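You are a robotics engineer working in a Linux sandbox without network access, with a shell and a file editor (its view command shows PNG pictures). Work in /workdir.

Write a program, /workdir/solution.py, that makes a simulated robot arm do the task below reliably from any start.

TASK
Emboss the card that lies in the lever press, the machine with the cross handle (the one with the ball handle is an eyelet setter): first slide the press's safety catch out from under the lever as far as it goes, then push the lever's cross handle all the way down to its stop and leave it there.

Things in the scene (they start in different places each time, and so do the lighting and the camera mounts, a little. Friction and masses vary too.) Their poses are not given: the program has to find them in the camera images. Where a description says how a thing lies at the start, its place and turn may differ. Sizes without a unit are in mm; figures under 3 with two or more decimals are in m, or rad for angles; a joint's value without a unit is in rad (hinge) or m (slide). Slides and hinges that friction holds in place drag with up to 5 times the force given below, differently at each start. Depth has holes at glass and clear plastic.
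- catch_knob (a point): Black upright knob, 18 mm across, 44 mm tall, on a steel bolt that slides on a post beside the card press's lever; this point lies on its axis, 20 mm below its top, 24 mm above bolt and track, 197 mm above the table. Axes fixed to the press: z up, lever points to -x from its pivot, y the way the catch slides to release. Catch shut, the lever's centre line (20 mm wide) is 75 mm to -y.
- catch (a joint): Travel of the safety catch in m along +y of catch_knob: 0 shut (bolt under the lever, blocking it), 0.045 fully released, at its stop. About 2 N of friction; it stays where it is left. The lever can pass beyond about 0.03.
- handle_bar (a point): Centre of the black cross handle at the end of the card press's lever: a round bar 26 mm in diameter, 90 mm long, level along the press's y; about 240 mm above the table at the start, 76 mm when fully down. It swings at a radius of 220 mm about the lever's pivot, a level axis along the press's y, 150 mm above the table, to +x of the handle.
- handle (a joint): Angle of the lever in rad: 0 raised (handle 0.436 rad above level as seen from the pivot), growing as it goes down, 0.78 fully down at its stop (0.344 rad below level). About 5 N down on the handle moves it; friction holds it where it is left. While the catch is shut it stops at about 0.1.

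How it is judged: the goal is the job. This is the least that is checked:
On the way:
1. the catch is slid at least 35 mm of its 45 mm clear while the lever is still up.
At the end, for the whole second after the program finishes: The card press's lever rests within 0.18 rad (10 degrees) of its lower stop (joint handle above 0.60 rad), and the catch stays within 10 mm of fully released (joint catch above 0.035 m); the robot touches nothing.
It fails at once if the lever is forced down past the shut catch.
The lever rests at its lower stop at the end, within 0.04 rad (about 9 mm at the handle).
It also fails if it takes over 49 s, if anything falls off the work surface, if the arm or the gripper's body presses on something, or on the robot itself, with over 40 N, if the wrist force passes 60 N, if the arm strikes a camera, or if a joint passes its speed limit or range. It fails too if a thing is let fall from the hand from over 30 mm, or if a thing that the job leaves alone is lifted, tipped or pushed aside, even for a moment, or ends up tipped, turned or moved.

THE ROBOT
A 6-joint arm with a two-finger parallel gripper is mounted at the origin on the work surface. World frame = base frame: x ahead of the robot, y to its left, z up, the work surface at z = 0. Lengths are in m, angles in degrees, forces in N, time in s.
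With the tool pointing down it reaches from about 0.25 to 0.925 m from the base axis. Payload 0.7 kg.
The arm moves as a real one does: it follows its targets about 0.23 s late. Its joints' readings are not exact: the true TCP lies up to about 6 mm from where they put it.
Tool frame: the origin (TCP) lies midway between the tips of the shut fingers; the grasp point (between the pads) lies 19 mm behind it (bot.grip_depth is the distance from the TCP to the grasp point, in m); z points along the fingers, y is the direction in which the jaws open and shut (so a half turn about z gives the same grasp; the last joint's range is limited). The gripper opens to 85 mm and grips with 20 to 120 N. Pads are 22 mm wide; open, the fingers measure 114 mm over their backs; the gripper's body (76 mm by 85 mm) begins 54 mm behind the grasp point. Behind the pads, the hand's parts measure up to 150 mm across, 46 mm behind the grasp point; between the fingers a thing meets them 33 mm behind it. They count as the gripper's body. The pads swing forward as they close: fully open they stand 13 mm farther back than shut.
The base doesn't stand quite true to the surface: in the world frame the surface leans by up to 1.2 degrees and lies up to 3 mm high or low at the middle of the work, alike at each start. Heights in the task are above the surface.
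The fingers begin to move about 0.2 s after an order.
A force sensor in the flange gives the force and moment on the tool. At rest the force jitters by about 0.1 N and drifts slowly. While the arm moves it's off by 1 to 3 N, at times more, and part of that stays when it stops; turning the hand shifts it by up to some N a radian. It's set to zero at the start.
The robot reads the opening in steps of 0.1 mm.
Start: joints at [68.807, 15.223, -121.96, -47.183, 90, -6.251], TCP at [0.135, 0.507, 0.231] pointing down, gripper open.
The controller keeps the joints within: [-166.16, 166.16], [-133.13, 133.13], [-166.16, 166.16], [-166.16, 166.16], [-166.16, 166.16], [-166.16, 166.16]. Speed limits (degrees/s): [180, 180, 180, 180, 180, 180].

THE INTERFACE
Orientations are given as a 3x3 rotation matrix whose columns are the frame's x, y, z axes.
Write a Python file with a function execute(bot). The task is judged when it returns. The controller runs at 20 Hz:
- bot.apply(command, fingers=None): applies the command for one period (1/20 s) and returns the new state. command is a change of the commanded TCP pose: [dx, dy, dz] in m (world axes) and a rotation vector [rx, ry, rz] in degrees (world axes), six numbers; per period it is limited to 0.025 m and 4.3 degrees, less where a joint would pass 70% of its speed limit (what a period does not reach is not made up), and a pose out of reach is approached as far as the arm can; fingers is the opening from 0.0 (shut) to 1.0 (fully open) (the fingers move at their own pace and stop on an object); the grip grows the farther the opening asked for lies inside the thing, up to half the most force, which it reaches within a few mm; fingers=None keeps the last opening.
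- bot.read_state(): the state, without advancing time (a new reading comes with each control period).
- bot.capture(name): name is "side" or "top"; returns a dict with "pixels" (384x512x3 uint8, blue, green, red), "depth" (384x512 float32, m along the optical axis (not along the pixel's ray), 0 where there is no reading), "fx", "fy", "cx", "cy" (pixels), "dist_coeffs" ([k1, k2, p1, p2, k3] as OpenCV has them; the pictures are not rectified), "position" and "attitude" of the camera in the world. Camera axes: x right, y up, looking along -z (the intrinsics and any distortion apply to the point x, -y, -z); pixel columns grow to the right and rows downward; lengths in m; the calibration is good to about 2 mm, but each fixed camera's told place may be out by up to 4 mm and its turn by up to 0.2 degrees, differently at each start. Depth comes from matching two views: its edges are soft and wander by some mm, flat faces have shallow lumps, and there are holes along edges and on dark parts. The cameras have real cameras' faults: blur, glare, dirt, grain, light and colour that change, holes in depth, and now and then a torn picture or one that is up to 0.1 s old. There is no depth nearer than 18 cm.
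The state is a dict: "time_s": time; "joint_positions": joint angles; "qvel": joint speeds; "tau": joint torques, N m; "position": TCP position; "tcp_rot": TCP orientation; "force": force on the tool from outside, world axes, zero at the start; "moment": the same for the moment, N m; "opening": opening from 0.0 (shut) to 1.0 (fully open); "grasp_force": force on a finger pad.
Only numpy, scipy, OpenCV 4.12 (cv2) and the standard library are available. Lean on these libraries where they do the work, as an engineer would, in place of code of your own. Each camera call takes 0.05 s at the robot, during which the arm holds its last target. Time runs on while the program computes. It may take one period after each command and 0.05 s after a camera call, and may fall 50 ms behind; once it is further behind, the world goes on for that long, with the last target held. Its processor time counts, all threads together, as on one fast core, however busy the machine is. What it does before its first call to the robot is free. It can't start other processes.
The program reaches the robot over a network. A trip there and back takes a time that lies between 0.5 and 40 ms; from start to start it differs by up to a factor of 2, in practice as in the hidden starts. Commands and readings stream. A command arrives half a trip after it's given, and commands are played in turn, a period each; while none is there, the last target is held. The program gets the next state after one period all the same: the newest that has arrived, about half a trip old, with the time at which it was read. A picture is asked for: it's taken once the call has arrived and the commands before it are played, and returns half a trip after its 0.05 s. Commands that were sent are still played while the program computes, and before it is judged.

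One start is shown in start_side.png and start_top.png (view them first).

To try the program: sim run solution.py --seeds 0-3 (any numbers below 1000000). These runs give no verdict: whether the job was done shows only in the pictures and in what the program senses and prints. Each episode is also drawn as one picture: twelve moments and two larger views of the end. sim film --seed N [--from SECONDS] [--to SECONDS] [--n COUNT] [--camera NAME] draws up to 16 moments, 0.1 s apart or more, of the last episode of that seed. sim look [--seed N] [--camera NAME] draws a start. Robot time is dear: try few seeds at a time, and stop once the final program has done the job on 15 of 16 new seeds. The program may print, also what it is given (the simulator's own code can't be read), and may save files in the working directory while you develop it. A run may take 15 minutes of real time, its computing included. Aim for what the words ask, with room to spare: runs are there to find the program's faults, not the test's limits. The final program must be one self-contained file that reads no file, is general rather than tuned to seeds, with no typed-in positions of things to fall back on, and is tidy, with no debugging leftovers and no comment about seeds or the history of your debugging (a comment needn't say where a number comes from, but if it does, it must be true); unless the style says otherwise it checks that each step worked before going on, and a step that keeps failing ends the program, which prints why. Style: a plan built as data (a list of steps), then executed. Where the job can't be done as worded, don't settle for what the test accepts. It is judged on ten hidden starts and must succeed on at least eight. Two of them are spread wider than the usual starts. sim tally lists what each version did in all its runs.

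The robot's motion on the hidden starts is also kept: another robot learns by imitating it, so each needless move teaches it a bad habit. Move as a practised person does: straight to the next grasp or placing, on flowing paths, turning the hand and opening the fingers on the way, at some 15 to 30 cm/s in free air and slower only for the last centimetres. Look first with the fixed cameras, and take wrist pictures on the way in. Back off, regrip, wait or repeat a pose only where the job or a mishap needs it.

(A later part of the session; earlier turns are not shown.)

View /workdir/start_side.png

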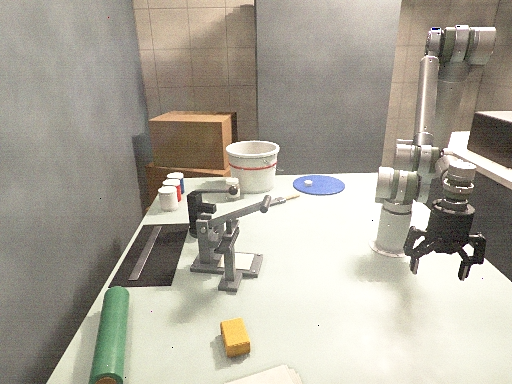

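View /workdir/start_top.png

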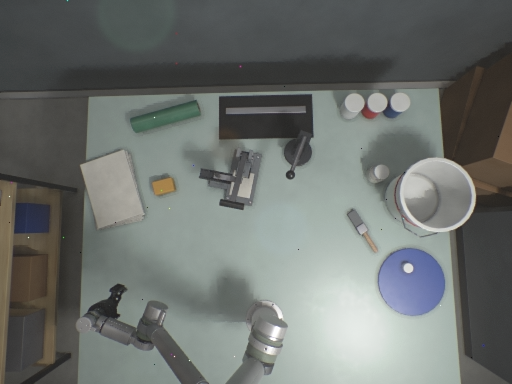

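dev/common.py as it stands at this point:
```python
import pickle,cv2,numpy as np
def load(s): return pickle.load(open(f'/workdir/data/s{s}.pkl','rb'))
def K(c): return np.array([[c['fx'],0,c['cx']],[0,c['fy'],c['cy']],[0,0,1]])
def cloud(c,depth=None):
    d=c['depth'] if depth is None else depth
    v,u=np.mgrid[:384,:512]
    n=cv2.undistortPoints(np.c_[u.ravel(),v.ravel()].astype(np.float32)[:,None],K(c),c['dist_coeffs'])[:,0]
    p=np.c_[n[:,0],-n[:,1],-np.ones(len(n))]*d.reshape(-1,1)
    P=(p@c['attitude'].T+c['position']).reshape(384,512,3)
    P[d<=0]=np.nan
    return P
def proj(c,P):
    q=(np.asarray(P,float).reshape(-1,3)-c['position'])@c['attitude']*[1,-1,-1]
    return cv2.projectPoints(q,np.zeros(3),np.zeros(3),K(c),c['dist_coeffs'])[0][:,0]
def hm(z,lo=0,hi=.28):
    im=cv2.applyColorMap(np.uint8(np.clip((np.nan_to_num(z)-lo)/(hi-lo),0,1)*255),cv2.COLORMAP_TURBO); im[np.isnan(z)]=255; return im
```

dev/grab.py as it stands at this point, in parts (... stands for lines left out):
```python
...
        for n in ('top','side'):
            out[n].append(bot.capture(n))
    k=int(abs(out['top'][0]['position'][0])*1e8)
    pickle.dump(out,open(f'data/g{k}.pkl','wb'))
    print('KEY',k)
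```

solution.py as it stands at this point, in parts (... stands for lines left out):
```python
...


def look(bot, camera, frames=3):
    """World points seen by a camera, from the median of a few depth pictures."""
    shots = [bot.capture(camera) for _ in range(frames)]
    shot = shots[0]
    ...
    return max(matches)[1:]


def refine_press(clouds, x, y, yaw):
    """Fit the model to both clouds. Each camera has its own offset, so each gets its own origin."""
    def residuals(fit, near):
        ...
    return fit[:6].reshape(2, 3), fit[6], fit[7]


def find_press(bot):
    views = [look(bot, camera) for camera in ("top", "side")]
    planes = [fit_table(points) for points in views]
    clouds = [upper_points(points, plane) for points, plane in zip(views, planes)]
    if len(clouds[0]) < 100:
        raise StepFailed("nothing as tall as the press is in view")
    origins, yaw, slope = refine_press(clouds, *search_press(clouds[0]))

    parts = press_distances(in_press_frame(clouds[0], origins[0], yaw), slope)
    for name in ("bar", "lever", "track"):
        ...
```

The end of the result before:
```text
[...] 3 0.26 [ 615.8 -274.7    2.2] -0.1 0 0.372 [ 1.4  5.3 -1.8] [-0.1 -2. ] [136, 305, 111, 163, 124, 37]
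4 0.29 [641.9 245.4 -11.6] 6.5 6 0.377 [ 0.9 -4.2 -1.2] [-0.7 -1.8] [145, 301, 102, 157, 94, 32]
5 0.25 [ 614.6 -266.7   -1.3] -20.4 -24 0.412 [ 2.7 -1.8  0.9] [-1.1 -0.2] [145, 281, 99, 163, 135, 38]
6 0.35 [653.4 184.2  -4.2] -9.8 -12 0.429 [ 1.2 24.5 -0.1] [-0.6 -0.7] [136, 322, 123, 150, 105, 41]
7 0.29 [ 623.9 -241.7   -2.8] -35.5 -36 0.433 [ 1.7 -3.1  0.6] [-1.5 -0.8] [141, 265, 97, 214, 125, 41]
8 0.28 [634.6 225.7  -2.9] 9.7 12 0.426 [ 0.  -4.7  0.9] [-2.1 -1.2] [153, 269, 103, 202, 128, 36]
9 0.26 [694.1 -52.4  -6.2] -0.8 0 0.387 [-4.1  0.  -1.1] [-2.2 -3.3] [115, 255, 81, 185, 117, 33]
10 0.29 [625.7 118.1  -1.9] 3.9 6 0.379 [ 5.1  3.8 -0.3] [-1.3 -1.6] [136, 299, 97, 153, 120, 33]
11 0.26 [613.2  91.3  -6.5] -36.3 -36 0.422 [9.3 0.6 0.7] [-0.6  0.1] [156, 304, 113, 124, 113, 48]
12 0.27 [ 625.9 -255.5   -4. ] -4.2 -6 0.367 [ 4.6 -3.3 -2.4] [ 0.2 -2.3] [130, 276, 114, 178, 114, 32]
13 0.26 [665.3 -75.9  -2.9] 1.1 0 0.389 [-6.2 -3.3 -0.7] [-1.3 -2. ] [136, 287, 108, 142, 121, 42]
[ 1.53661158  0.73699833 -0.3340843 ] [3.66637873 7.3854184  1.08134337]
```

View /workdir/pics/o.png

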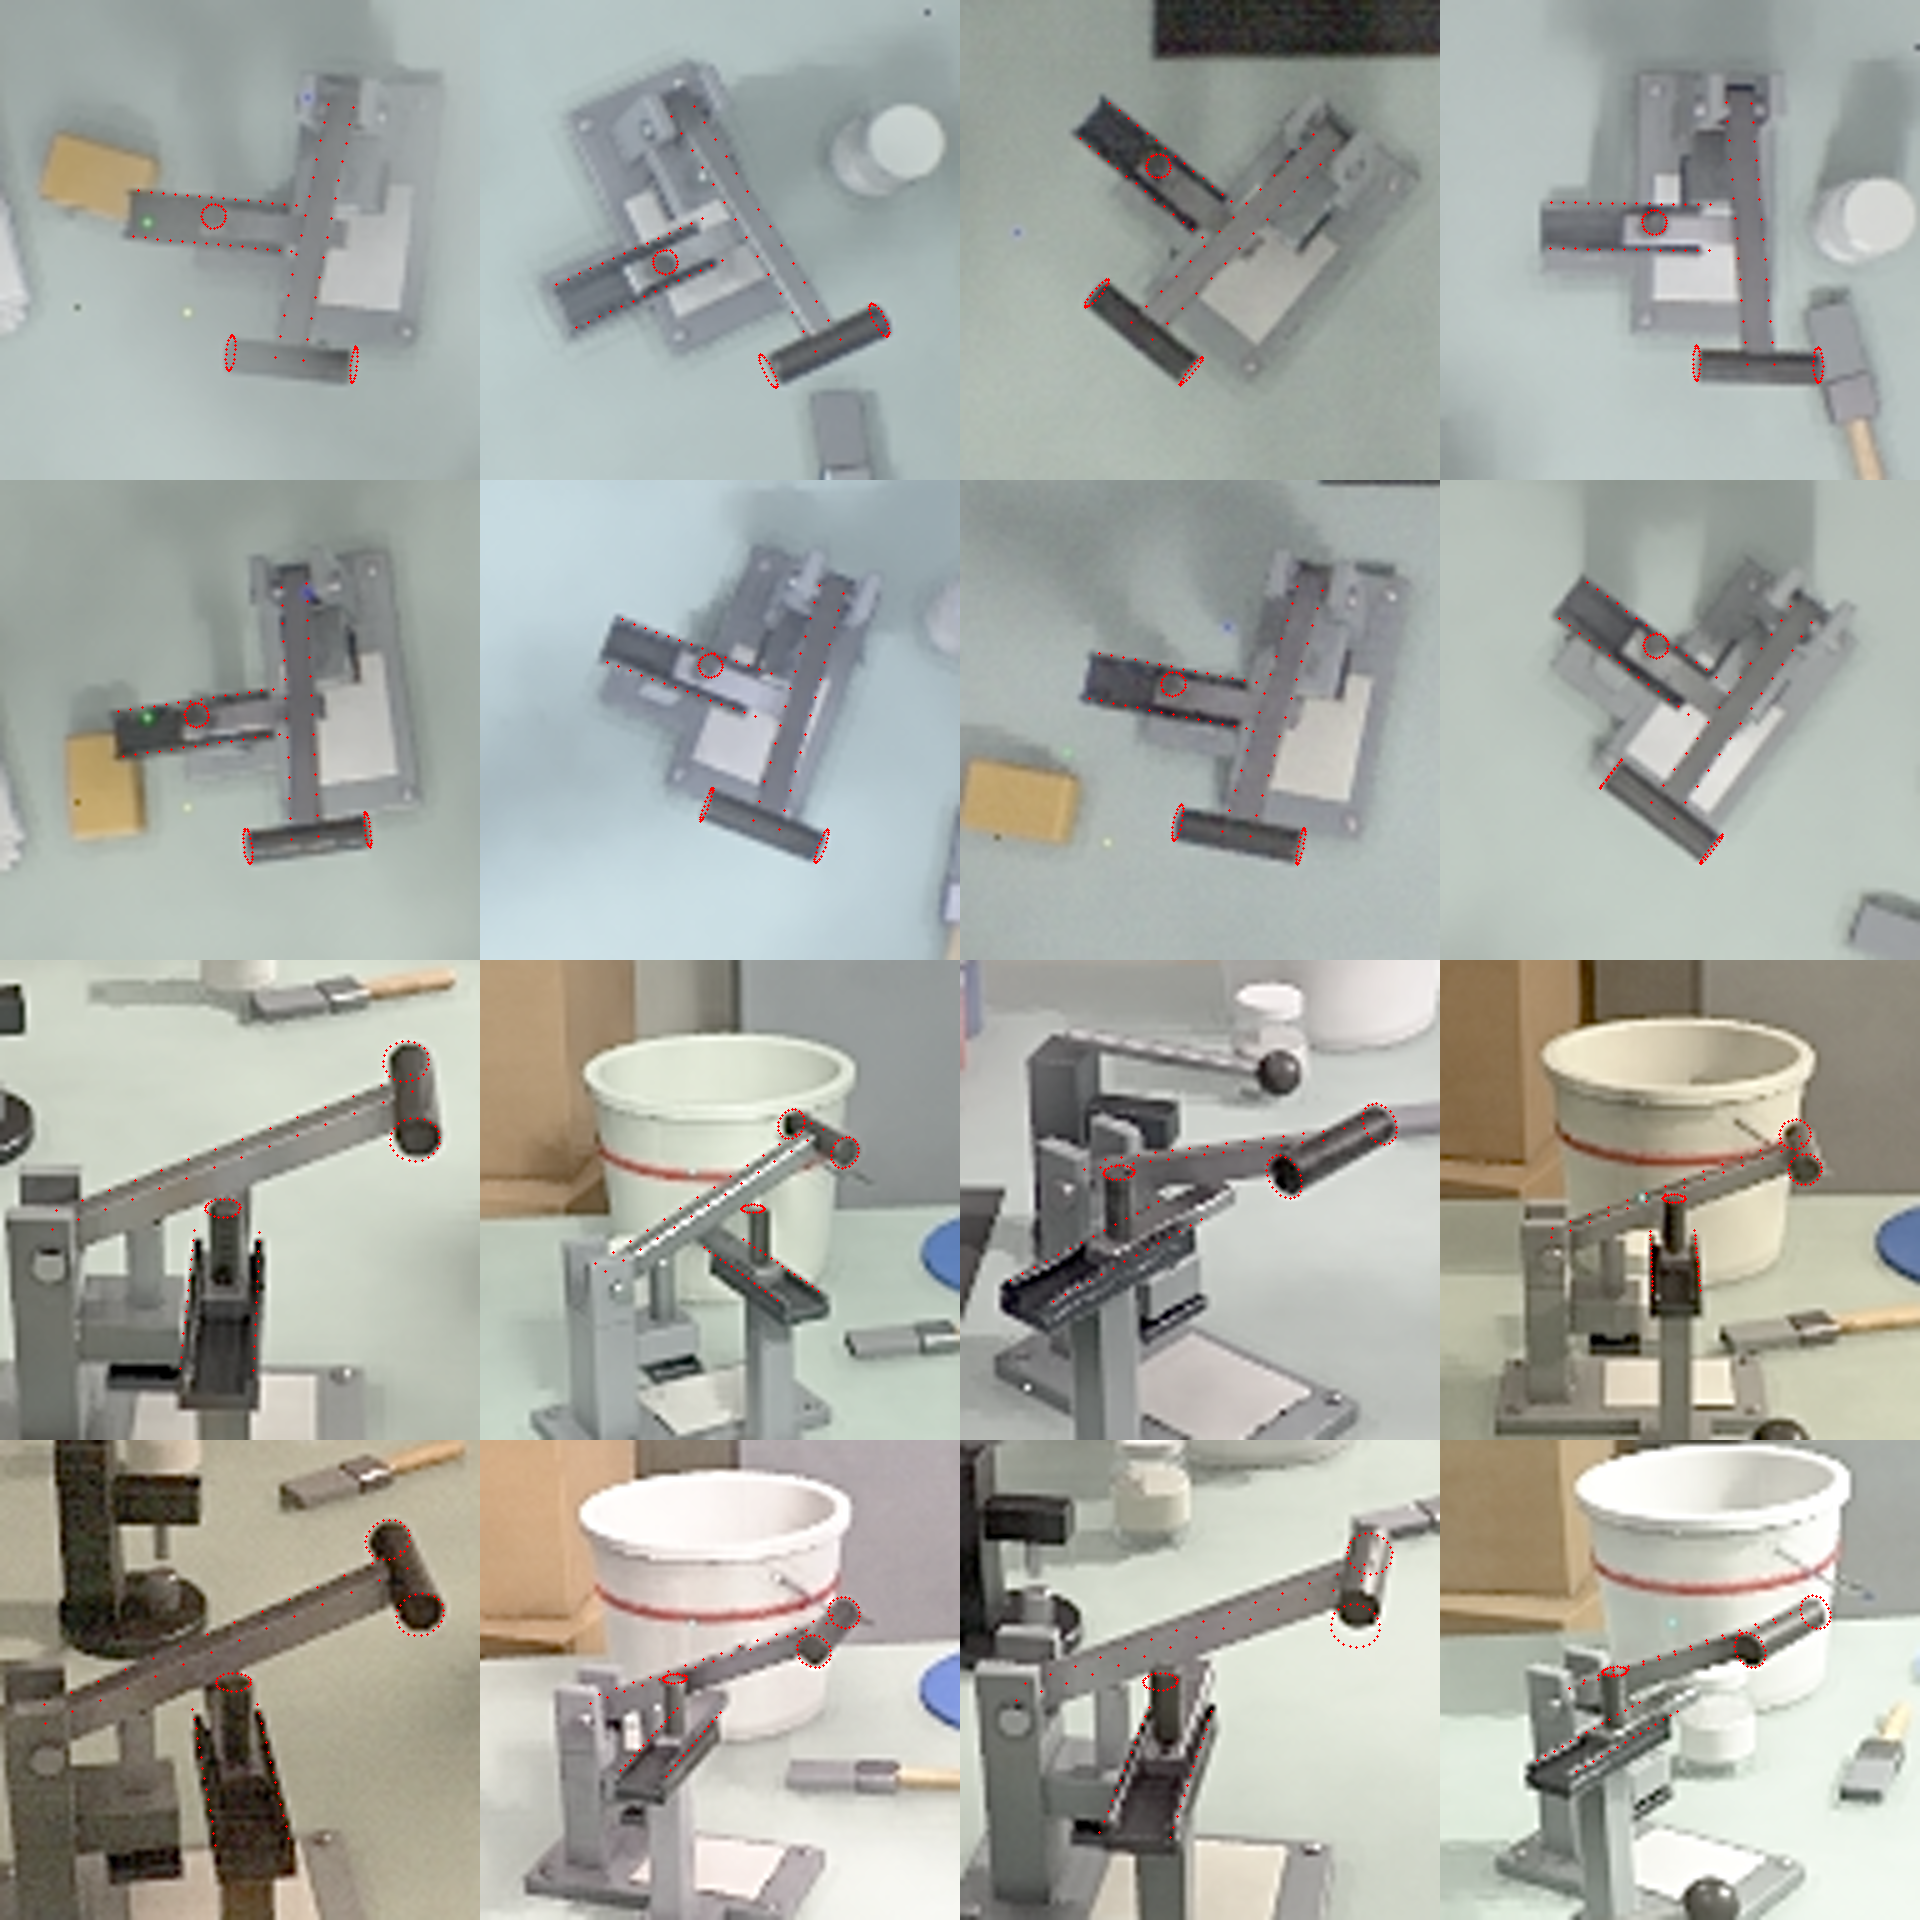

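```bash
cd /workdir; python - <<'E'
s=open('solution.py').read()
a=s.index('def refine_press'); b=s.index('def find_press')
s=s[:a]+'''def refine_press(clouds, origins, yaw, slope):
    """Fit the model to the clouds. Each camera has its own offset, so each gets its own origin."""
    def residuals(fit, near):
        origins = fit[2:].reshape(-1, 3)
        distances = [press_distance(in_press_frame(points, origin, fit[0]), fit[1])
                     for points, origin in zip(near, origins)]
        return np.concatenate([*distances, origins[0] - origins[-1]])

    fit = np.r_[yaw, slope, np.ravel(origins)]
    for gate in (0.020, 0.008):
        near = [points[press_distance(in_press_frame(points, origin, fit[0]), fit[1]) < gate]
                for points, origin in zip(clouds, fit[2:].reshape(-1, 3))]
        fit = least_squares(residuals, fit, args=(near,), loss="soft_l1", f_scale=0.002,
                            x_scale=[10, 10] + [1] * np.size(origins), ftol=1e-4, max_nfev=20).x
    return fit[2:].reshape(-1, 3), fit[0], fit[1]


'''+s[b:]
s=s.replace('''    views = [look(bot, camera) for camera in ("top", "side")]
''','''    views, eyes = zip(*(look(bot, camera) for camera in ("top", "side")))
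''')
s=s.replace('''    origins, yaw, slope = refine_press(clouds, *search_press(clouds[0]))
''','''    x, y, yaw = search_press(clouds[0])
    (origin,), yaw, slope = refine_press(clouds[:1], [[x, y, 0]], yaw, SLOPE_UP)
    # Start the side view's fit behind its points, so that they settle on the faces it can see.
    sight = (origin - eyes[1]) / np.linalg.norm(origin - eyes[1])
    origins, yaw, slope = refine_press(clouds, [origin, origin + 0.008 * sight], yaw, slope)
''')
s=s.replace('''< 1.0)]
''','''< 1.0)], shot["position"]
''').replace('"""World points seen by a camera, from the median of a few depth pictures."""','"""World points from the median of a few depth pictures, and the camera\'s position."""')
open('solution.py','w').write(s)
E
cat > dev/p5.py <<'E'
import sys,time,glob; sys.path.insert(0,'/workdir')
from common import *
import solution as S
np.set_printoptions(suppress=True,linewidth=200)
class B:
    def __init__(s,d): s.d={k:list(d[k]) for k in('top','side')}
    def capture(s,n): return s.d[n].pop(0)
rp=S.refine_press; last=[]
def w(*a):
    r=rp(*a); last.append(r); return r
S.refine_press=w; D=[]
for s in (sys.argv[1:] or range(14)):
    d=load(s); t=time.process_time(); pr=S.find_press(B(d)); t=time.process_time()-t
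    o,yaw,sl=last[-1]; D.append((o[1]-o[0])*1e3)
    print(s,round(t,2),(pr.origin*1e3).round(1),round(np.degrees(yaw),1),round(np.degrees(last[-2][1]),1),round(sl,3),D[-1].round(1),(o[:,2]*1e3).round(1))
print(np.mean(D,0),np.std(D,0))
E
(cd dev; OMP_NUM_THREADS=1 OPENBLAS_NUM_THREADS=1 python p5.py)
cat > dev/tail.py <<'E'

# ---- development logging
import pickle as _pk
_execute=execute
class _Log:
    def __init__(s,bot): s.bot=bot; s.log=[]; s.d={'top':[],'side':[]}; s.grip_depth=bot.grip_depth; s.cmd=np.array(bot.read_state()['position'])
    def read_state(s): return s.bot.read_state()
    def capture(s,n):
        c=s.bot.capture(n); s.d[n].append(c); return c
    def apply(s,c,fingers=None):
        st=s.bot.apply(c,fingers=fingers); s.cmd=s.cmd+np.array(c[:3]); s.log.append(dict(st,cmd=s.cmd,c=np.array(c))); return st
_fp=find_press; _P=[]
def find_press(*a):
    p=_fp(*a); _P.append(p); return p
def execute(bot):
    L=_Log(bot)
    try: _execute(L)
    finally:
        end={n:[bot.capture(n) for _ in range(3)] for n in('top','side')}
        k=int(abs(end['top'][0]['position'][0])*1e8)
        p=_P[-1] if _P else None
        _pk.dump(dict(L.d,log=L.log,end=end,press=p and (p.origin,p.turn.as_matrix(),p.slope)),open(f'data/g{k}.pkl','wb')); print('KEY',k)
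E
cat > dev/run.sh <<'E'
cd /workdir; cat ${2:-solution.py} dev/tail.py > dev/logged.py; sim run dev/logged.py --seeds $1 | tee log.txt | grep -v KEY
python - <<'P'
import re,os
t=open('log.txt').read()
for s,k in re.findall(r'seed (\d+):.*?KEY (\d+)',t,re.S): os.rename(f'data/g{k}.pkl',f'data/sr{s}.pkl')
P
E
cat > dev/show.py <<'E'
import sys; from common import *
np.set_printoptions(suppress=True,linewidth=200,formatter={'float':'{:7.1f}'.format})
d=load('r'+sys.argv[1]); o,R,sl=d['press']; t0,t1=map(float,sys.argv[2:4]); k=int(sys.argv[4]) if len(sys.argv)>4 else 1
for s in d['log'][::k]:
    if t0<=s['time_s']<=t1: print(f"{s['time_s']:.2f}",(s['cmd']-o)@R*1e3,(s['position']-o)@R*1e3,s['force']@R,f"{s['opening']:.2f}",s['joint_positions'].round().astype(int))
E
bash dev/run.sh 0; cd dev; python show.py 0 0 99
```

```text
0 0.36 [599.9 220.2  -4.9] -4.5 -5.3 0.432 [-0.1 -1.8  1.2] [-2.7 -1.5]
1 0.3 [ 608.1 -233.    -0.2] 25.1 26.3 0.411 [ 4.3 -5.7 -0.1] [-1.2 -1.3]
2 0.4 [670.4  35.7  -5.5] -39.2 -39.3 0.404 [ 0.9  4.  -1.3] [-0.4 -1.7]
3 0.32 [ 615.8 -274.8    2.2] -0.1 -0.4 0.372 [ 1.4  5.2 -1.8] [-0.1 -2. ]
4 0.31 [641.9 245.4 -11.6] 6.5 6.7 0.377 [ 0.8 -4.2 -1.2] [-0.7 -1.8]
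5 0.29 [ 614.6 -266.7   -1.3] -20.4 -20.7 0.412 [ 2.7 -1.8  0.9] [-1.1 -0.2]
6 0.32 [652.5 176.   -4.1] -9.5 -9.3 0.427 [-1.3  7.3 -0.7] [-0.5 -1.2]
7 0.29 [ 623.9 -241.7   -2.8] -35.5 -35.2 0.433 [ 1.7 -3.1  0.6] [-1.5 -0.8]
8 0.29 [634.6 225.7  -2.9] 9.7 9.7 0.426 [ 0.  -4.7  0.9] [-2.1 -1.2]
9 0.3 [694.1 -52.4  -6.2] -0.8 -0.9 0.387 [-4.   0.  -1.1] [-2.2 -3.3]
10 0.29 [625.7 118.2  -1.9] 3.9 4.3 0.38 [ 5.1  3.9 -0.3] [-1.4 -1.7]
11 0.43 [613.2  91.2  -6.5] -36.3 -37.3 0.423 [9.3 0.5 0.8] [-0.7  0.1]
12 0.27 [ 625.9 -255.5   -4. ] -4.2 -5.5 0.367 [ 4.6 -3.3 -2.4] [ 0.2 -2.3]
13 0.27 [665.2 -75.9  -2.9] 1.1 1.2 0.389 [-6.1 -3.3 -0.8] [-1.3 -2.1]
[ 1.3768127  -0.49650823 -0.3756023 ] [3.73730473 3.9561457  1.09642344]
seed 0: ran (12.52 s, 0.27 s of it while the program computed)
  peaks (forces smoothed over 0.04 s; joint_speed as a share of its limit): {'wrist_N': 31.63, 'joint_speed': 0.2}
  printed:
    slide the catch clear: stop felt -2.5 mm from where it was expected
    press the lever down: stop felt +2.8 mm from where it was expected
seed 0 drawn, picture: /workdir/pics/film_15_0.png
1 run
0.73 [ -487.8   246.7   229.9] [ -490.0   247.8   228.3] [   -0.1     0.1    -0.1] 1.00 [  69   15 -122  -47   90   -6]
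0.78 [ -485.1   245.3   232.0] [ -490.0   247.8   228.3] [   -0.2     0.2    -0.0] 1.00 [  69   15 -122  -47   90   -6]
0.83 [ -480.8   243.0   235.2] [ -490.0   247.8   228.3] [   -0.0     0.0    -0.0] 1.00 [  69   15 -122  -47   90   -6]
0.88 [ -475.2   240.0   239.3] [ -490.0   247.8   228.7] [   -0.7     0.1    -0.1] 1.00 [  69   15 -122  -47   90   -6]
0.93 [ -468.2   236.3   244.2] [ -489.1   246.9   229.5] [   -0.6     0.3    -1.2] 0.97 [  69   15 -122  -47   90   -6]
0.98 [ -459.7   231.8   249.9] [ -487.1   245.3   230.9] [   -0.7     0.4    -0.9] 0.90 [  68   15 -122  -47   90   -6]
1.03 [ -449.7   226.6   256.1] [ -483.7   242.9   233.0] [   -0.6     0.7    -0.3] 0.82 [  68   14 -122  -46   90   -5]
1.08 [ -438.8   220.8   262.5] [ -478.8   240.3   236.3] [   -0.8     0.7    -0.7] 0.73 [  67   14 -122  -46   90   -5]
1.13 [ -427.6   214.9   268.6] [ -472.4   237.4   240.8] [   -0.1     1.0    -0.9] 0.65 [  67   13 -122  -45   90   -4]
1.18 [ -416.3   209.0   274.3] [ -464.7   233.9   246.1] [    0.2     0.3    -0.5] 0.56 [  66   13 -122  -44   90   -3]
1.23 [ -404.9   202.9   279.7] [ -456.0   229.8   251.7] [    0.2     0.3    -0.7] 0.47 [  65   12 -121  -43   90   -3]
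1.28 [ -393.3   196.8   284.7] [ -446.4   225.0   257.4] [   -0.2     0.2    -0.1] 0.38 [  63   11 -121  -42   90   -2]
1.33 [ -381.6   190.6   289.3] [ -436.2   219.8   263.2] [    0.0     0.1    -0.5] 0.28 [  62   10 -121  -41   90   -1]
1.38 [ -369.8   184.4   293.5] [ -425.6   214.4   268.9] [    1.7     1.1    -0.3] 0.19 [  61   10 -121  -40   90    0]
1.43 [ -357.9   178.1   297.4] [ -414.6   208.7   274.4] [    1.9    -0.9    -0.4] 0.10 [  59    9 -120  -39   90    1]
1.48 [ -346.0   171.8   301.0] [ -403.4   202.9   279.6] [    2.0    -0.2     0.1] 0.01 [  58    8 -120  -38   90    2]
1.53 [ -333.9   165.5   304.1] [ -391.9   196.9   284.5] [    1.3    -0.1    -0.5] 0.00 [  56    8 -120  -37   90    3]
1.58 [ -321.8   159.1   306.9] [ -380.4   190.8   289.1] [    2.7     0.0     0.2] 0.00 [  55    7 -119  -36   90    4]
1.63 [ -309.6   152.6   309.4] [ -368.7   184.7   293.3] [    2.9    -1.0     0.7] 0.00 [  53    7 -119  -35   90    5]
1.68 [ -297.3   146.2   311.5] [ -356.8   178.4   297.2] [    2.6    -1.1    -0.2] 0.00 [  52    7 -119  -35   90    5]
1.73 [ -285.1   139.7   313.2] [ -344.9   172.1   300.8] [    4.0    -0.6    -0.2] 0.00 [  50    6 -118  -34   90    6]
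1.78 [ -272.7   133.2   314.6] [ -332.9   165.8   303.9] [    2.1    -1.1    -0.2] 0.00 [  49    6 -118  -33   90    7]
1.83 [ -260.4   126.7   315.6] [ -320.9   159.4   306.8] [    3.6    -1.3    -0.2] 0.00 [  47    6 -117  -33   90    8]
1.88 [ -248.0   120.1   316.2] [ -308.8   153.0   309.2] [    4.4    -2.0    -0.4] 0.00 [  46    6 -117  -32   90    9]
1.93 [ -235.6   113.6   316.5] [ -296.7   146.5   311.7] [    5.0    -1.8     0.2] 0.00 [  44    6 -116  -32   90   10]
1.98 [ -223.3   107.1   316.3] [ -284.6   139.9   314.4] [    4.6    -2.6    -0.4] 0.00 [  43    6 -116  -31   90   11]
2.03 [ -210.9   100.5   315.7] [ -272.4   133.4   317.2] [    5.3    -2.1     0.4] 0.00 [  41    6 -115  -31   90   12]
2.08 [ -198.5    94.0   314.7] [ -260.2   126.9   319.0] [    4.6    -3.0     0.2] 0.00 [  40    6 -115  -31   90   13]
2.13 [ -186.2    87.5   313.2] [ -247.9   120.4   320.0] [    4.8    -2.8     0.4] 0.00 [  38    7 -114  -31   90   14]
2.18 [ -174.0    81.1   311.2] [ -235.6   113.9   320.3] [    4.4    -3.2    -0.1] 0.00 [  37    7 -114  -31   90   15]
2.23 [ -161.8    74.6   308.5] [ -223.3   107.4   320.2] [    5.0    -3.1     0.3] 0.00 [  35    7 -113  -31   90   16]
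2.28 [ -149.9    68.3   304.9] [ -211.0   100.9   319.6] [    6.1    -2.8     0.5] 0.00 [  34    8 -113  -30   90   17]
2.33 [ -138.2    62.2   300.2] [ -198.9    94.3   318.4] [    5.9    -3.0     0.1] 0.00 [  32    9 -112  -30   90   18]
2.38 [ -127.2    56.4   293.8] [ -187.1    87.6   316.5] [    5.4    -4.7    -0.4] 0.00 [  31    9 -112  -30   90   19]
2.43 [ -117.5    51.3   285.1] [ -175.2    81.0   314.0] [    6.0    -4.5    -0.5] 0.00 [  30   10 -111  -31   90   20]
2.48 [ -109.9    47.2   274.1] [ -163.2    74.7   311.0] [    5.7    -5.5    -0.2] 0.00 [  29   11 -111  -31   90   21]
2.53 [ -105.1    44.7   261.9] [ -151.5    68.7   307.0] [    4.4    -5.8     0.8] 0.00 [  27   12 -111  -32   90   22]
2.58 [ -102.5    43.4   250.5] [ -140.4    63.0   301.5] [    6.5    -5.7     0.7] 0.00 [  26   13 -110  -32   90   24]
2.63 [ -101.3    42.7   240.6] [ -130.3    57.8   294.5] [    6.5    -6.7    -0.2] 0.00 [  25   14 -110  -33   90   25]
2.68 [ -100.7    42.4   232.4] [ -120.7    54.0   287.1] [    6.8    -6.7    -0.1] 0.00 [  24   15 -110  -35   90   26]
2.73 [ -100.3    42.2   225.9] [ -112.9    51.1   278.7] [    7.7    -6.2    -0.2] 0.00 [  24   16 -111  -36   90   26]
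2.78 [ -100.2    42.1   220.8] [ -107.8    48.5   268.9] [    7.9    -6.5    -1.0] 0.00 [  23   17 -111  -38   90   26]
2.83 [ -100.1    42.1   215.8] [ -104.5    46.5   259.0] [    7.0    -6.3    -0.3] 0.00 [  23   18 -112  -39   90   27]
2.88 [ -100.0    42.0   210.8] [ -102.3    45.1   250.1] [    7.0    -7.3    -0.2] 0.00 [  23   19 -112  -41   90   27]
2.93 [ -100.0    42.0   205.8] [ -100.8    44.2   242.4] [    7.0    -6.3    -0.2] 0.00 [  23   20 -113  -42   90   27]
2.98 [ -100.0    42.0   200.9] [  -99.7    43.7   235.7] [    6.5    -7.0    -0.0] 0.00 [  23   20 -113  -43   90   27]
3.03 [ -100.0    42.0   197.0] [  -99.0    43.4   229.7] [    7.1    -7.0     0.4] 0.00 [  23   21 -114  -44   90   27]
3.08 [ -100.0    42.0   195.0] [  -98.5    43.2   224.1] [    6.9    -6.3     0.2] 0.00 [  22   22 -114  -45   90   27]
3.13 [ -100.0    43.9   195.0] [  -98.2    43.1   218.8] [    6.4    -7.0    -0.2] 0.00 [  22   22 -114  -46   90   27]
3.18 [ -100.0    45.9   195.0] [  -98.1    43.0   213.8] [    6.5    -7.1    -0.1] 0.00 [  22   23 -115  -47   90   27]
3.23 [ -100.0    47.9   195.0] [  -98.2    42.9   209.0] [    6.8    -7.1    -0.4] 0.00 [  22   23 -115  -47   90   27]
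3.28 [ -100.0    49.9   195.0] [  -98.4    42.9   205.0] [    6.3    -6.8    -0.2] 0.00 [  22   23 -115  -48   90   27]
3.33 [ -100.0    51.9   195.0] [  -98.2    43.0   202.1] [    6.4    -6.8    -0.5] 0.00 [  22   24 -115  -48   90   27]
3.38 [ -100.0    53.9   195.0] [  -97.8    43.3   200.1] [    6.7    -7.2    -0.2] 0.00 [  22   24 -115  -48   90   27]
3.43 [ -100.0    55.9   195.0] [  -98.0    44.1   198.3] [    6.4    -7.1     0.0] 0.00 [  23   24 -115  -48   90   27]
3.48 [ -100.0    57.9   195.0] [  -98.9    45.4   196.7] [    6.4    -6.6     0.1] 0.00 [  23   24 -115  -48   90   27]
3.53 [ -100.0    59.9   195.0] [ -100.1    47.2   195.2] [    6.4    -6.6    -1.0] 0.00 [  23   24 -115  -48   90   28]
3.58 [ -100.0    61.9   195.0] [ -100.6    49.4   194.6] [    6.3    -7.2    -0.5] 0.00 [  23   25 -115  -48   90   28]
3.63 [ -100.0    63.9   195.0] [ -100.4    52.1   194.7] [    6.2    -7.4    -1.2] 0.00 [  23   25 -115  -48   90   28]
3.68 [ -100.0    66.0   195.0] [ -100.0    54.8   195.2] [    6.5    -6.9    -0.2] 0.00 [  24   25 -115  -48   90   28]
3.73 [ -100.0    68.9   195.0] [  -99.9    57.1   195.2] [    6.1    -9.6    -1.2] -0.00 [  24   25 -115  -48   90   28]
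3.78 [ -100.0    71.9   195.0] [  -99.9    59.3   195.2] [    6.0   -10.0    -0.5] -0.00 [  24   25 -114  -48   90   28]
3.83 [ -100.0    74.9   195.0] [  -99.9    61.5   195.2] [    6.2   -10.0    -0.6] -0.00 [  24   25 -114  -48   90   29]
3.88 [ -100.0    77.9   195.0] [  -99.9    64.0   195.2] [    6.4    -9.9    -1.2] -0.00 [  24   25 -114  -48   90   29]
3.93 [ -100.0    80.9   195.0] [  -99.9    66.6   195.2] [    5.7    -9.4    -1.8] -0.00 [  25   25 -114  -48   90   29]
3.98 [ -100.0    83.9   195.0] [  -99.9    69.4   195.2] [    6.1    -9.5    -1.2] -0.00 [  25   26 -113  -48   90   29]
4.03 [ -100.0    86.9   195.0] [  -99.9    72.3   195.2] [    6.1    -9.3    -1.4] -0.00 [  25   26 -113  -48   90   30]
4.08 [ -100.0    89.9   195.0] [  -99.9    75.2   195.2] [    6.9    -9.9    -2.0] -0.00 [  25   26 -113  -48   90   30]
4.13 [ -100.0    92.9   195.0] [  -99.9    78.2   195.2] [    7.3   -10.7    -2.1] -0.00 [  26   26 -112  -47   90   30]
4.18 [ -100.0    95.1   195.0] [  -99.9    81.2   195.2] [    7.2   -10.0    -2.6] -0.00 [  26   26 -112  -47   90   30]
4.23 [ -100.0    95.9   195.0] [  -99.9    84.3   195.3] [    7.6   -10.2    -2.4] -0.00 [  26   26 -112  -47   90   30]
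4.28 [ -100.0    96.4   195.0] [  -99.9    87.2   195.3] [    7.5    -9.6    -3.1] -0.00 [  26   27 -112  -47   90   31]
4.33 [ -100.0    96.9   195.0] [  -99.9    89.9   195.3] [    7.1    -9.4    -2.9] -0.00 [  26   27 -111  -47   90   31]
4.38 [ -100.0    97.4   195.0] [  -99.9    92.1   195.3] [    6.9    -9.4    -2.8] -0.00 [  27   27 -111  -47   90   31]
4.43 [ -100.0    97.9   195.0] [  -99.9    93.8   195.4] [    7.2    -9.0    -2.6] -0.00 [  27   27 -111  -47   90   31]
4.48 [ -100.0    98.4   195.0] [  -99.9    95.0   195.4] [    7.4    -9.2    -2.4] -0.00 [  27   27 -111  -47   90   31]
4.53 [ -100.0    98.9   195.0] [  -99.9    96.0   195.4] [    7.4    -9.3    -2.4] -0.00 [  27   27 -111  -47   90   31]
4.58 [ -100.0    99.4   195.0] [  -99.9    96.7   195.5] [    7.5    -9.4    -2.4] -0.00 [  27   27 -111  -47   90   31]
4.63 [ -100.0    99.9   195.0] [  -99.9    97.4   195.5] [    7.1    -9.3    -2.3] -0.00 [  27   27 -111  -47   90   32]
4.68 [ -100.0   100.4   195.0] [  -99.9    98.0   195.5] [    6.8    -9.7    -2.2] -0.00 [  27   27 -111  -46   90   32]
4.73 [ -100.0   100.9   195.0] [  -99.9    98.5   195.5] [    7.2    -9.6    -2.3] -0.00 [  27   27 -110  -46   90   32]
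4.78 [ -100.0   101.4   195.0] [  -99.9    99.1   195.5] [    7.0    -9.6    -2.7] -0.00 [  27   27 -110  -46   90   32]
4.83 [ -100.0   101.9   195.0] [  -99.9    99.6   195.5] [    7.1    -9.5    -2.6] -0.00 [  27   27 -110  -46   90   32]
4.88 [ -100.0   102.4   195.0] [  -99.9   100.1   195.5] [    7.1   -10.5    -2.6] -0.00 [  27   27 -110  -46   90   32]
4.93 [ -100.0   102.9   195.0] [  -99.9   100.3   195.4] [    7.2   -13.7    -1.3] -0.00 [  27   27 -110  -46   90   32]
4.98 [ -100.0   103.4   195.0] [  -99.9   100.4   195.3] [    6.1   -16.0    -0.4] -0.00 [  27   27 -110  -46   90   32]
5.03 [ -100.0   103.9   195.0] [  -99.8   100.4   195.2] [    5.3   -17.8     0.6] -0.00 [  27   27 -110  -46   90   32]
5.08 [ -100.0   102.0   196.5] [  -99.8   100.5   195.2] [    4.5   -19.6     1.6] -0.00 [  27   27 -110  -46   90   32]
5.13 [ -100.0    99.1   199.4] [  -99.8   100.6   195.1] [    3.5   -21.5     2.5] -0.00 [  27   27 -110  -46   90   32]
5.18 [ -100.1    95.6   204.1] [  -99.8   100.6   195.1] [    3.8   -21.7     2.7] -0.00 [  27   27 -110  -46   90   32]
5.23 [ -100.3    92.0   210.8] [  -99.9   100.6   195.1] [    4.7   -20.9     3.9] -0.00 [  27   27 -110  -46   90   32]
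5.28 [ -100.8    88.4   219.5] [ -100.0   100.5   195.1] [    7.7   -18.7     2.6] -0.00 [  27   27 -110  -46   90   32]
5.33 [ -101.9    85.0   230.0] [ -100.9   100.1   196.0] [    9.4   -11.0    -4.4] -0.00 [  27   27 -110  -46   90   32]
5.38 [ -103.8    81.4   242.2] [ -102.4    99.7   198.8] [    6.3    -5.6    -1.3] -0.00 [  27   27 -110  -45   90   32]
5.43 [ -106.8    77.4   255.3] [ -103.1    97.9   204.2] [    6.5    -6.5    -1.7] -0.00 [  27   26 -110  -44   90   31]
5.48 [ -111.1    72.9   267.8] [ -103.6    95.3   211.9] [    6.5    -6.9    -1.3] 0.00 [  27   25 -110  -43   90   31]
5.53 [ -116.7    67.5   279.4] [ -104.4    92.2   221.2] [    6.9    -6.7    -0.9] 0.00 [  27   24 -110  -42   90   31]
5.58 [ -123.9    60.8   289.3] [ -105.8    88.8   231.5] [    6.3    -6.6    -0.5] 0.00 [  27   23 -109  -41   90   31]
5.63 [ -132.4    53.0   297.3] [ -108.0    85.1   242.7] [    6.2    -6.0    -0.6] 0.00 [  26   22 -109  -39   90   31]
5.68 [ -141.7    44.3   303.1] [ -111.2    80.8   254.2] [    7.3    -6.1     0.1] 0.00 [  26   20 -109  -38   90   30]
5.73 [ -151.5    35.1   306.7] [ -115.1    76.1   266.2] [    7.1    -6.9     0.2] 0.00 [  26   18 -109  -36   90   30]
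5.78 [ -160.9    26.4   307.7] [ -119.3    71.1   278.4] [    7.8    -6.9     1.0] 0.00 [  26   17 -109  -35   90   30]
5.83 [ -169.0    19.0   306.4] [ -125.6    64.5   288.3] [    7.7    -6.5     0.3] 0.00 [  26   15 -110  -34   90   30]
5.88 [ -175.4    13.0   303.2] [ -133.5    56.9   295.8] [    7.1    -7.2     1.3] 0.00 [  25   13 -111  -33   90   29]
5.93 [ -180.0     8.7   299.1] [ -141.8    48.9   301.1] [    7.5    -6.0     1.0] 0.00 [  25   12 -112  -33   90   29]
5.98 [ -183.1     5.9   295.0] [ -150.1    41.0   304.4] [    6.8    -6.1     1.1] 0.00 [  25   10 -113  -33   90   29]
6.03 [ -185.2     3.9   290.9] [ -158.2    33.5   305.4] [    6.8    -6.7     1.0] 0.00 [  24    9 -115  -33   90   29]
6.08 [ -186.8     2.4   286.4] [ -165.6    26.8   304.2] [    6.1    -6.3    -0.4] 0.00 [  24    8 -116  -33   90   28]
6.13 [ -188.0     1.2   281.7] [ -171.4    21.5   302.2] [    5.8    -7.3     0.2] 0.00 [  24    7 -117  -33   90   28]
6.18 [ -188.8     0.5   276.8] [ -175.9    17.3   299.4] [    6.2    -7.0     0.6] 0.00 [  24    6 -118  -34   90   28]
6.23 [ -189.2     0.1   272.0] [ -179.4    14.0   295.9] [    5.9    -7.2     0.2] 0.00 [  24    6 -119  -35   90   28]
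6.28 [ -189.3     0.0   268.6] [ -182.1    11.4   291.9] [    5.7    -6.8     0.1] 0.00 [  23    6 -120  -35   90   28]
6.33 [ -189.4     0.0   267.3] [ -184.3     9.4   287.8] [    6.3    -6.9     0.2] 0.00 [  23    6 -121  -36   90   28]
6.38 [ -190.3     0.0   265.7] [ -186.0     7.8   284.4] [    6.4    -6.9     0.2] 0.00 [  23    6 -122  -37   90   27]
6.43 [ -191.3     0.0   263.9] [ -187.1     6.4   281.1] [    6.2    -6.7     0.2] 0.00 [  23    6 -123  -38   90   27]
6.48 [ -192.3     0.0   262.2] [ -188.0     5.0   277.6] [    6.1    -6.8     0.2] 0.00 [  23    6 -123  -39   90   27]
6.53 [ -193.2     0.0   260.4] [ -188.9     3.9   274.2] [    6.2    -7.2     0.0] 0.00 [  23    6 -124  -39   90   27]
6.58 [ -194.2     0.0   258.7] [ -189.7     3.0   271.2] [    6.4    -6.7     0.0] 0.00 [  23    7 -124  -40   90   27]
6.63 [ -195.1     0.0   256.9] [ -190.5     2.3   268.5] [    6.4    -6.5     0.1] 0.00 [  23    7 -124  -40   90   27]
6.68 [ -196.1     0.0   255.1] [ -191.3     1.7   266.1] [    7.0    -6.4     0.1] 0.00 [  23    7 -125  -41   90   27]
6.73 [ -197.0     0.0   253.4] [ -192.2     1.3   263.8] [    6.7    -6.8     0.1] 0.00 [  23    7 -125  -41   90   27]
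6.78 [ -197.9     0.0   251.6] [ -193.0     0.8   261.7] [    6.1    -6.8     0.0] 0.00 [  23    7 -125  -41   90   27]
6.83 [ -198.7     0.0   249.8] [ -193.7     0.4   259.7] [    6.5    -6.7     0.0] 0.00 [  23    7 -126  -42   90   27]
6.88 [ -199.7     0.0   247.7] [ -194.5    -0.0   257.8] [    6.8    -6.4     0.4] 0.00 [  23    7 -126  -42   90   28]
6.93 [ -201.3     0.0   244.3] [ -195.2    -0.4   255.9] [    6.6    -6.5     0.5] 0.00 [  23    7 -126  -43   90   28]
6.98 [ -203.5     0.0   239.3] [ -195.9    -0.8   254.0] [    6.4    -6.6     0.2] 0.00 [  23    7 -127  -43   90   28]
7.03 [ -205.7     0.0   233.7] [ -196.6    -1.2   252.0] [    7.0    -7.3     0.0] 0.00 [  23    8 -127  -44   90   28]
7.08 [ -207.8     0.0   228.1] [ -197.3    -1.2   249.9] [    1.9    -8.6     8.3] 0.00 [  23    8 -127  -44   90   28]
7.13 [ -209.8     0.0   222.4] [ -198.8    -1.2   246.9] [    1.5    -9.1     7.5] 0.00 [  23    8 -128  -45   90   28]
7.18 [ -211.6     0.0   216.7] [ -200.7    -1.2   243.0] [    0.2    -9.4     8.2] 0.00 [  23    8 -128  -46   90   28]
7.23 [ -213.2     0.0   210.9] [ -202.8    -1.2   238.3] [   -0.9    -8.7     7.9] 0.00 [  23    9 -129  -47   90   28]
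7.28 [ -214.7     0.0   205.1] [ -205.0    -1.2   233.1] [   -2.2    -9.3     8.3] 0.00 [  24    9 -130  -48   90   28]
7.33 [ -216.0     0.0   199.3] [ -207.0    -1.2   227.8] [   -0.4    -8.8     6.7] 0.00 [  24    9 -131  -49   90   28]
7.38 [ -217.2     0.0   193.4] [ -208.6    -1.1   222.4] [    0.1    -8.5     7.0] 0.00 [  24   10 -131  -50   90   28]
7.43 [ -218.3     0.0   187.5] [ -210.3    -1.0   216.9] [    0.2    -7.9     6.5] 0.00 [  24   11 -132  -51   90   28]
7.48 [ -219.1     0.0   181.5] [ -211.9    -1.0   211.2] [    0.5    -7.4     6.2] 0.00 [  24   11 -133  -53   90   29]
7.53 [ -219.8     0.0   175.6] [ -213.3    -1.0   205.4] [    0.9    -7.0     5.9] -0.00 [  24   12 -133  -54   90   29]
7.58 [ -220.4     0.0   169.6] [ -214.6    -1.0   199.6] [    1.5    -7.2     5.3] -0.00 [  24   13 -134  -55   90   29]
7.63 [ -220.7     0.0   163.6] [ -215.7    -0.9   193.8] [    0.8    -7.0     5.2] -0.00 [  24   13 -135  -57   90   29]
7.68 [ -221.0     0.0   157.6] [ -216.7    -0.9   187.9] [    0.7    -7.1     5.4] -0.00 [  24   14 -135  -58   90   29]
7.73 [ -221.0     0.0   151.6] [ -217.5    -0.9   181.9] [    1.3    -6.3     5.0] -0.00 [  24   15 -136  -60   90   29]
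7.78 [ -220.9     0.0   145.6] [ -218.2    -0.9   176.0] [    1.9    -6.2     4.5] -0.00 [  24   16 -136  -61   90   29]
7.83 [ -220.6     0.0   139.6] [ -218.8    -0.9   170.0] [    1.8    -6.5     5.0] -0.00 [  24   17 -137  -62   90   29]
7.88 [ -220.2     0.0   133.6] [ -219.1    -0.9   164.1] [    1.8    -6.6     5.1] -0.00 [  24   18 -137  -64   90   29]
7.93 [ -219.6     0.0   127.7] [ -219.3    -0.9   158.1] [    2.1    -5.9     4.5] -0.00 [  24   19 -138  -65   90   29]
7.98 [ -218.8     0.0   121.7] [ -219.4    -1.0   152.1] [    1.7    -7.0     4.4] -0.00 [  24   20 -138  -67   90   29]
8.03 [ -217.9     0.0   115.8] [ -219.3    -0.9   146.1] [    2.4    -7.4     4.0] -0.00 [  24   21 -138  -68   90   29]
8.08 [ -216.8     0.0   109.9] [ -219.2    -0.9   140.1] [    2.8    -7.6     4.2] 0.00 [  24   22 -139  -69   90   29]
8.13 [ -215.6     0.0   104.1] [ -218.9    -0.8   134.1] [    3.5   -10.0     3.8] 0.00 [  24   23 -139  -71   90   29]
8.18 [ -214.5     0.0    99.6] [ -218.4    -0.7   128.2] [    4.1   -10.0     4.1] 0.00 [  24   24 -139  -72   90   29]
8.23 [ -213.8     0.0    96.9] [ -217.7    -0.4   122.3] [    4.7   -10.7     4.6] 0.00 [  24   25 -140  -73   90   29]
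8.28 [ -213.5     0.0    95.8] [ -216.9    -0.1   116.6] [    5.9   -10.6     3.9] 0.00 [  24   26 -140  -75   90   29]
8.33 [ -213.3     0.0    95.3] [ -216.1     0.2   111.3] [    6.9   -11.9     4.4] 0.00 [  24   27 -140  -76   90   29]
8.38 [ -213.2     0.0    94.8] [ -215.4     0.5   106.7] [    7.0   -10.7     4.2] 0.00 [  24   28 -140  -77   90   29]
8.43 [ -213.1     0.0    94.3] [ -214.8     0.8   103.1] [    7.5   -10.9     4.0] 0.00 [  24   29 -140  -78   90   29]
8.48 [ -212.9     0.0    93.8] [ -214.3     0.8   100.5] [    8.0   -10.2     4.1] 0.00 [  24   29 -140  -78   90   29]
8.53 [ -212.8     0.0    93.3] [ -213.9     0.8    98.7] [    7.2    -8.5     3.7] 0.00 [  24   30 -140  -79   90   29]
8.58 [ -212.7     0.0    92.9] [ -213.6     0.8    97.5] [    6.8    -8.3     3.7] 0.00 [  24   30 -140  -79   90   29]
8.63 [ -212.5     0.0    92.4] [ -213.3     0.8    96.5] [    6.7    -8.8     3.5] 0.00 [  24   30 -140  -79   90   29]
8.68 [ -212.4     0.0    91.9] [ -213.1     0.8    95.8] [    6.4    -8.3     3.7] 0.00 [  24   30 -140  -79   90   29]
8.73 [ -212.3     0.0    91.4] [ -213.0     0.8    95.1] [    6.7    -7.7     4.1] 0.00 [  24   30 -140  -79   90   29]
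8.78 [ -212.1     0.0    90.9] [ -212.8     0.8    94.5] [    6.6    -7.3     3.8] 0.00 [  24   30 -140  -79   90   29]
8.83 [ -212.0     0.0    90.5] [ -212.7     0.8    93.9] [    6.0    -7.0     3.8] 0.00 [  24   31 -140  -80   90   29]
8.88 [ -211.8     0.0    90.0] [ -212.5     0.8    93.3] [    6.0    -6.6     3.7] 0.00 [  24   31 -140  -80   90   29]
8.93 [ -211.7     0.0    89.5] [ -212.4     0.7    92.8] [    5.6    -6.4     3.9] 0.00 [  24   31 -140  -80   90   29]
8.98 [ -211.5     0.0    89.0] [ -212.2     0.7    92.2] [    5.8    -6.4     4.2] 0.00 [  24   31 -140  -80   90   29]
9.03 [ -211.4     0.0    88.6] [ -212.1     0.7    91.7] [    6.0    -6.1     4.2] 0.00 [  24   31 -140  -80   90   29]
9.08 [ -211.2     0.0    88.1] [ -211.9     0.7    91.2] [    5.6    -5.8     4.0] 0.00 [  24   31 -140  -80   90   29]
9.13 [ -211.1     0.0    87.6] [ -211.8     0.7    90.6] [    6.1    -5.2     4.1] 0.00 [  24   31 -140  -80   90   29]
9.18 [ -210.9     0.0    87.1] [ -211.7     0.7    90.2] [    6.2    -4.8     4.2] -0.00 [  24   31 -140  -80   90   29]
9.23 [ -210.8     0.0    86.6] [ -211.5     0.6    89.7] [    6.3    -4.4     4.1] -0.00 [  24   31 -140  -80   90   29]
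9.28 [ -210.7     0.0    86.2] [ -211.4     0.6    89.2] [    6.7    -4.1     4.5] -0.00 [  24   32 -140  -80   90   29]
9.33 [ -210.5     0.0    85.7] [ -211.3     0.6    88.7] [    7.0    -3.6     4.3] -0.00 [  24   32 -140  -81   90   29]
9.38 [ -210.4     0.0    85.2] [ -211.1     0.6    88.2] [    7.4    -3.3     4.2] -0.00 [  24   32 -140  -81   90   29]
9.43 [ -210.2     0.0    84.7] [ -211.0     0.6    87.7] [    7.0    -3.6     4.3] -0.00 [  24   32 -140  -81   90   28]
9.48 [ -210.1     0.0    84.2] [ -210.9     0.5    87.2] [    7.5    -3.9     4.2] -0.00 [  24   32 -140  -81   90   28]
9.53 [ -209.9     0.0    83.8] [ -210.8     0.4    86.6] [    7.7    -4.0     4.0] -0.00 [  24   32 -140  -81   90   28]
9.58 [ -209.8     0.0    83.3] [ -210.7     0.4    86.1] [    7.3    -4.0     4.3] -0.00 [  24   32 -140  -81   90   28]
9.63 [ -209.6     0.0    82.8] [ -210.5     0.5    85.9] [    0.3    -6.1    14.5] -0.00 [  24   32 -140  -81   90   28]
9.68 [ -210.1     0.0    85.1] [ -210.4     0.5    85.7] [   -5.5    -9.1    21.9] -0.00 [  24   32 -140  -81   90   28]
9.73 [ -211.0     0.0    89.2] [ -210.3     0.6    85.6] [   -9.1   -10.6    27.6] 0.00 [  24   32 -140  -81   90   28]
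9.78 [ -212.4     0.0    94.9] [ -210.4     0.6    85.6] [   -8.9   -10.7    27.8] 0.00 [  24   32 -140  -81   90   28]
9.83 [ -214.5     0.0   102.2] [ -210.3     0.6    85.6] [   -8.8   -10.7    27.9] 0.00 [  24   32 -140  -81   90   28]
9.88 [ -217.6     0.0   111.1] [ -210.6     0.4    85.9] [    4.1    -4.9    11.4] -0.00 [  24   32 -140  -81   90   28]
9.93 [ -221.0     0.0   119.9] [ -212.3    -0.7    86.5] [    6.7    -6.2    -0.7] 0.00 [  24   32 -140  -80   90   28]
9.98 [ -224.2     0.0   127.0] [ -214.0    -1.5    89.3] [    5.9    -6.5    -1.9] 0.00 [  24   31 -140  -79   90   28]
10.03 [ -226.7     0.0   132.4] [ -215.2    -2.2    94.6] [    6.7    -5.6    -1.9] 0.00 [  24   30 -140  -78   90   29]
10.08 [ -229.0     0.0   136.9] [ -216.6    -2.8   101.3] [    6.9    -6.2    -0.8] 0.00 [  24   29 -140  -77   90   29]
10.13 [ -231.3     0.0   141.3] [ -218.3    -3.1   108.6] [    7.4    -6.6    -1.3] 0.00 [  24   27 -140  -76   90   29]
10.18 [ -233.7     0.0   145.7] [ -220.3    -3.1   115.6] [    6.5    -6.4    -0.5] 0.00 [  24   26 -140  -74   90   29]
10.23 [ -236.2     0.0   150.0] [ -222.5    -3.0   121.9] [    6.0    -6.5    -0.2] 0.00 [  24   25 -140  -73   90   29]
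10.28 [ -238.7     0.0   154.3] [ -224.7    -3.0   127.6] [    6.6    -7.1    -0.5] 0.00 [  25   23 -140  -72   90   29]
10.33 [ -240.6     0.0   157.4] [ -227.0    -2.9   132.8] [    6.9    -6.8    -0.7] 0.00 [  25   22 -140  -71   90   29]
10.38 [ -241.5     0.0   158.8] [ -229.3    -2.8   137.7] [    6.4    -6.7    -0.7] 0.00 [  25   21 -140  -70   90   30]
10.43 [ -241.5     0.0   158.8] [ -231.6    -2.8   142.4] [    6.9    -6.7    -0.6] 0.00 [  25   20 -140  -69   90   30]
10.48 [ -241.5     0.0   158.8] [ -233.7    -2.6   146.6] [    6.8    -6.7    -0.2] 0.00 [  25   20 -140  -68   90   30]
10.53 [ -241.5     0.0   158.8] [ -235.5    -2.3   150.2] [    6.6    -7.1    -0.1] 0.00 [  25   19 -140  -68   90   30]
10.58 [ -241.5     0.0   158.8] [ -237.0    -1.8   153.1] [    6.5    -6.9     0.1] 0.00 [  25   18 -140  -67   90   30]
10.63 [ -241.5     0.0   158.8] [ -238.2    -1.4   155.2] [    7.0    -7.3     0.1] 0.00 [  26   18 -140  -67   90   30]
10.68 [ -241.5     0.0   158.8] [ -239.1    -1.0   156.5] [    7.0    -6.8     0.1] 0.00 [  26   18 -140  -67   90   30]
10.73 [ -241.5     0.0   158.8] [ -239.7    -0.6   157.4] [    6.7    -6.9    -0.3] 0.00 [  26   17 -140  -66   90   30]
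10.78 [ -241.5     0.0   158.8] [ -240.4    -0.5   157.8] [    6.2    -7.1    -0.1] 0.00 [  26   17 -140  -66   90   30]
```

View /workdir/pics/film_15_0.png

```bash
cd /workdir; sim film --seed 0 --from 2.8 --to 10.4 --n 16 --camera side
```

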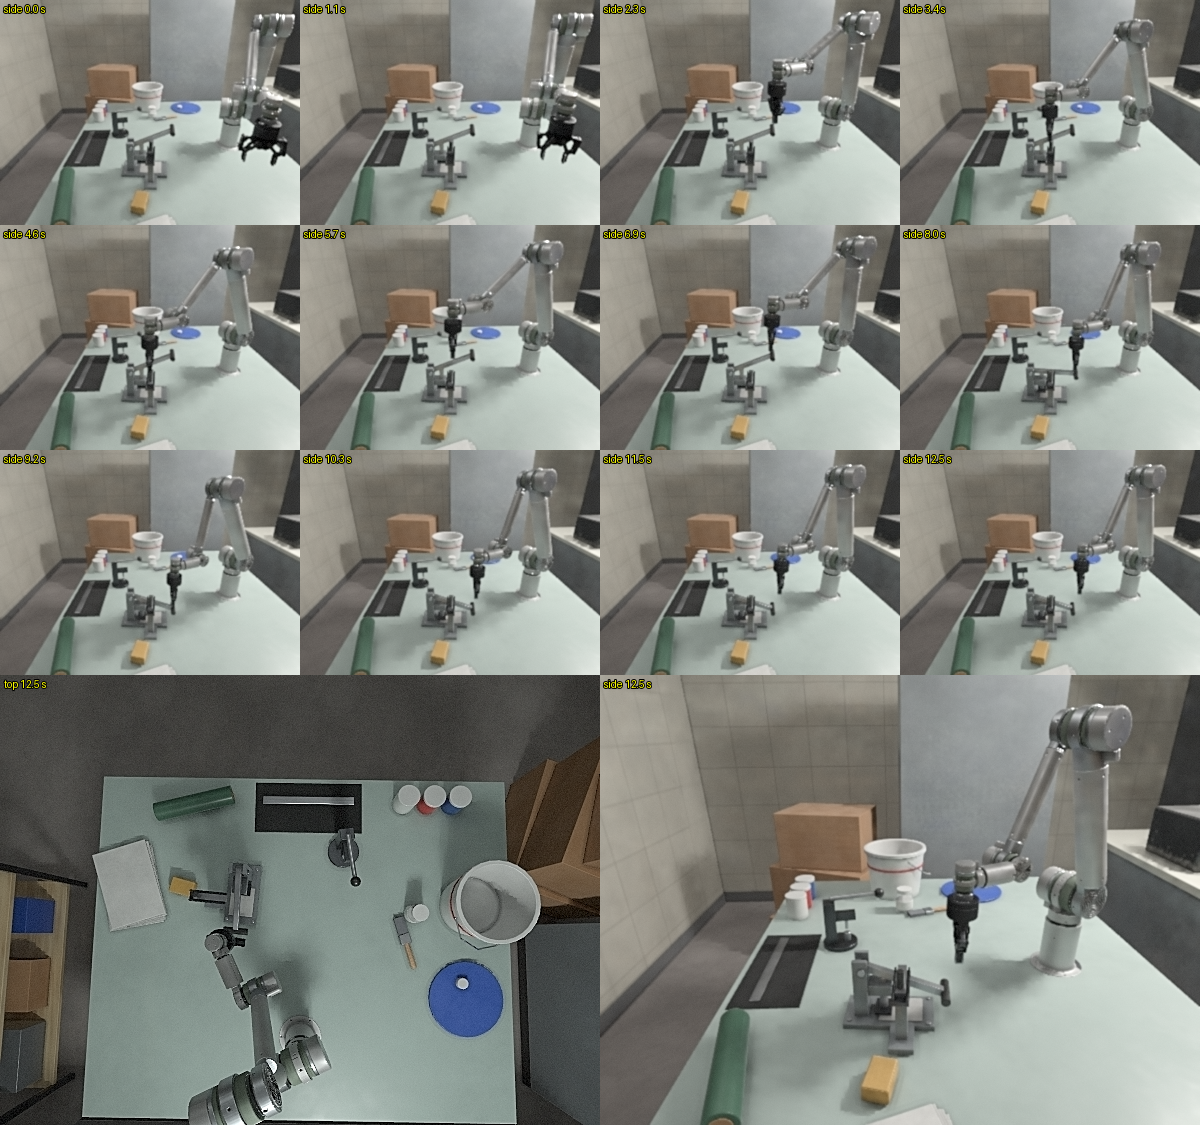

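```text
picture: /workdir/pics/part_0_0.png
```

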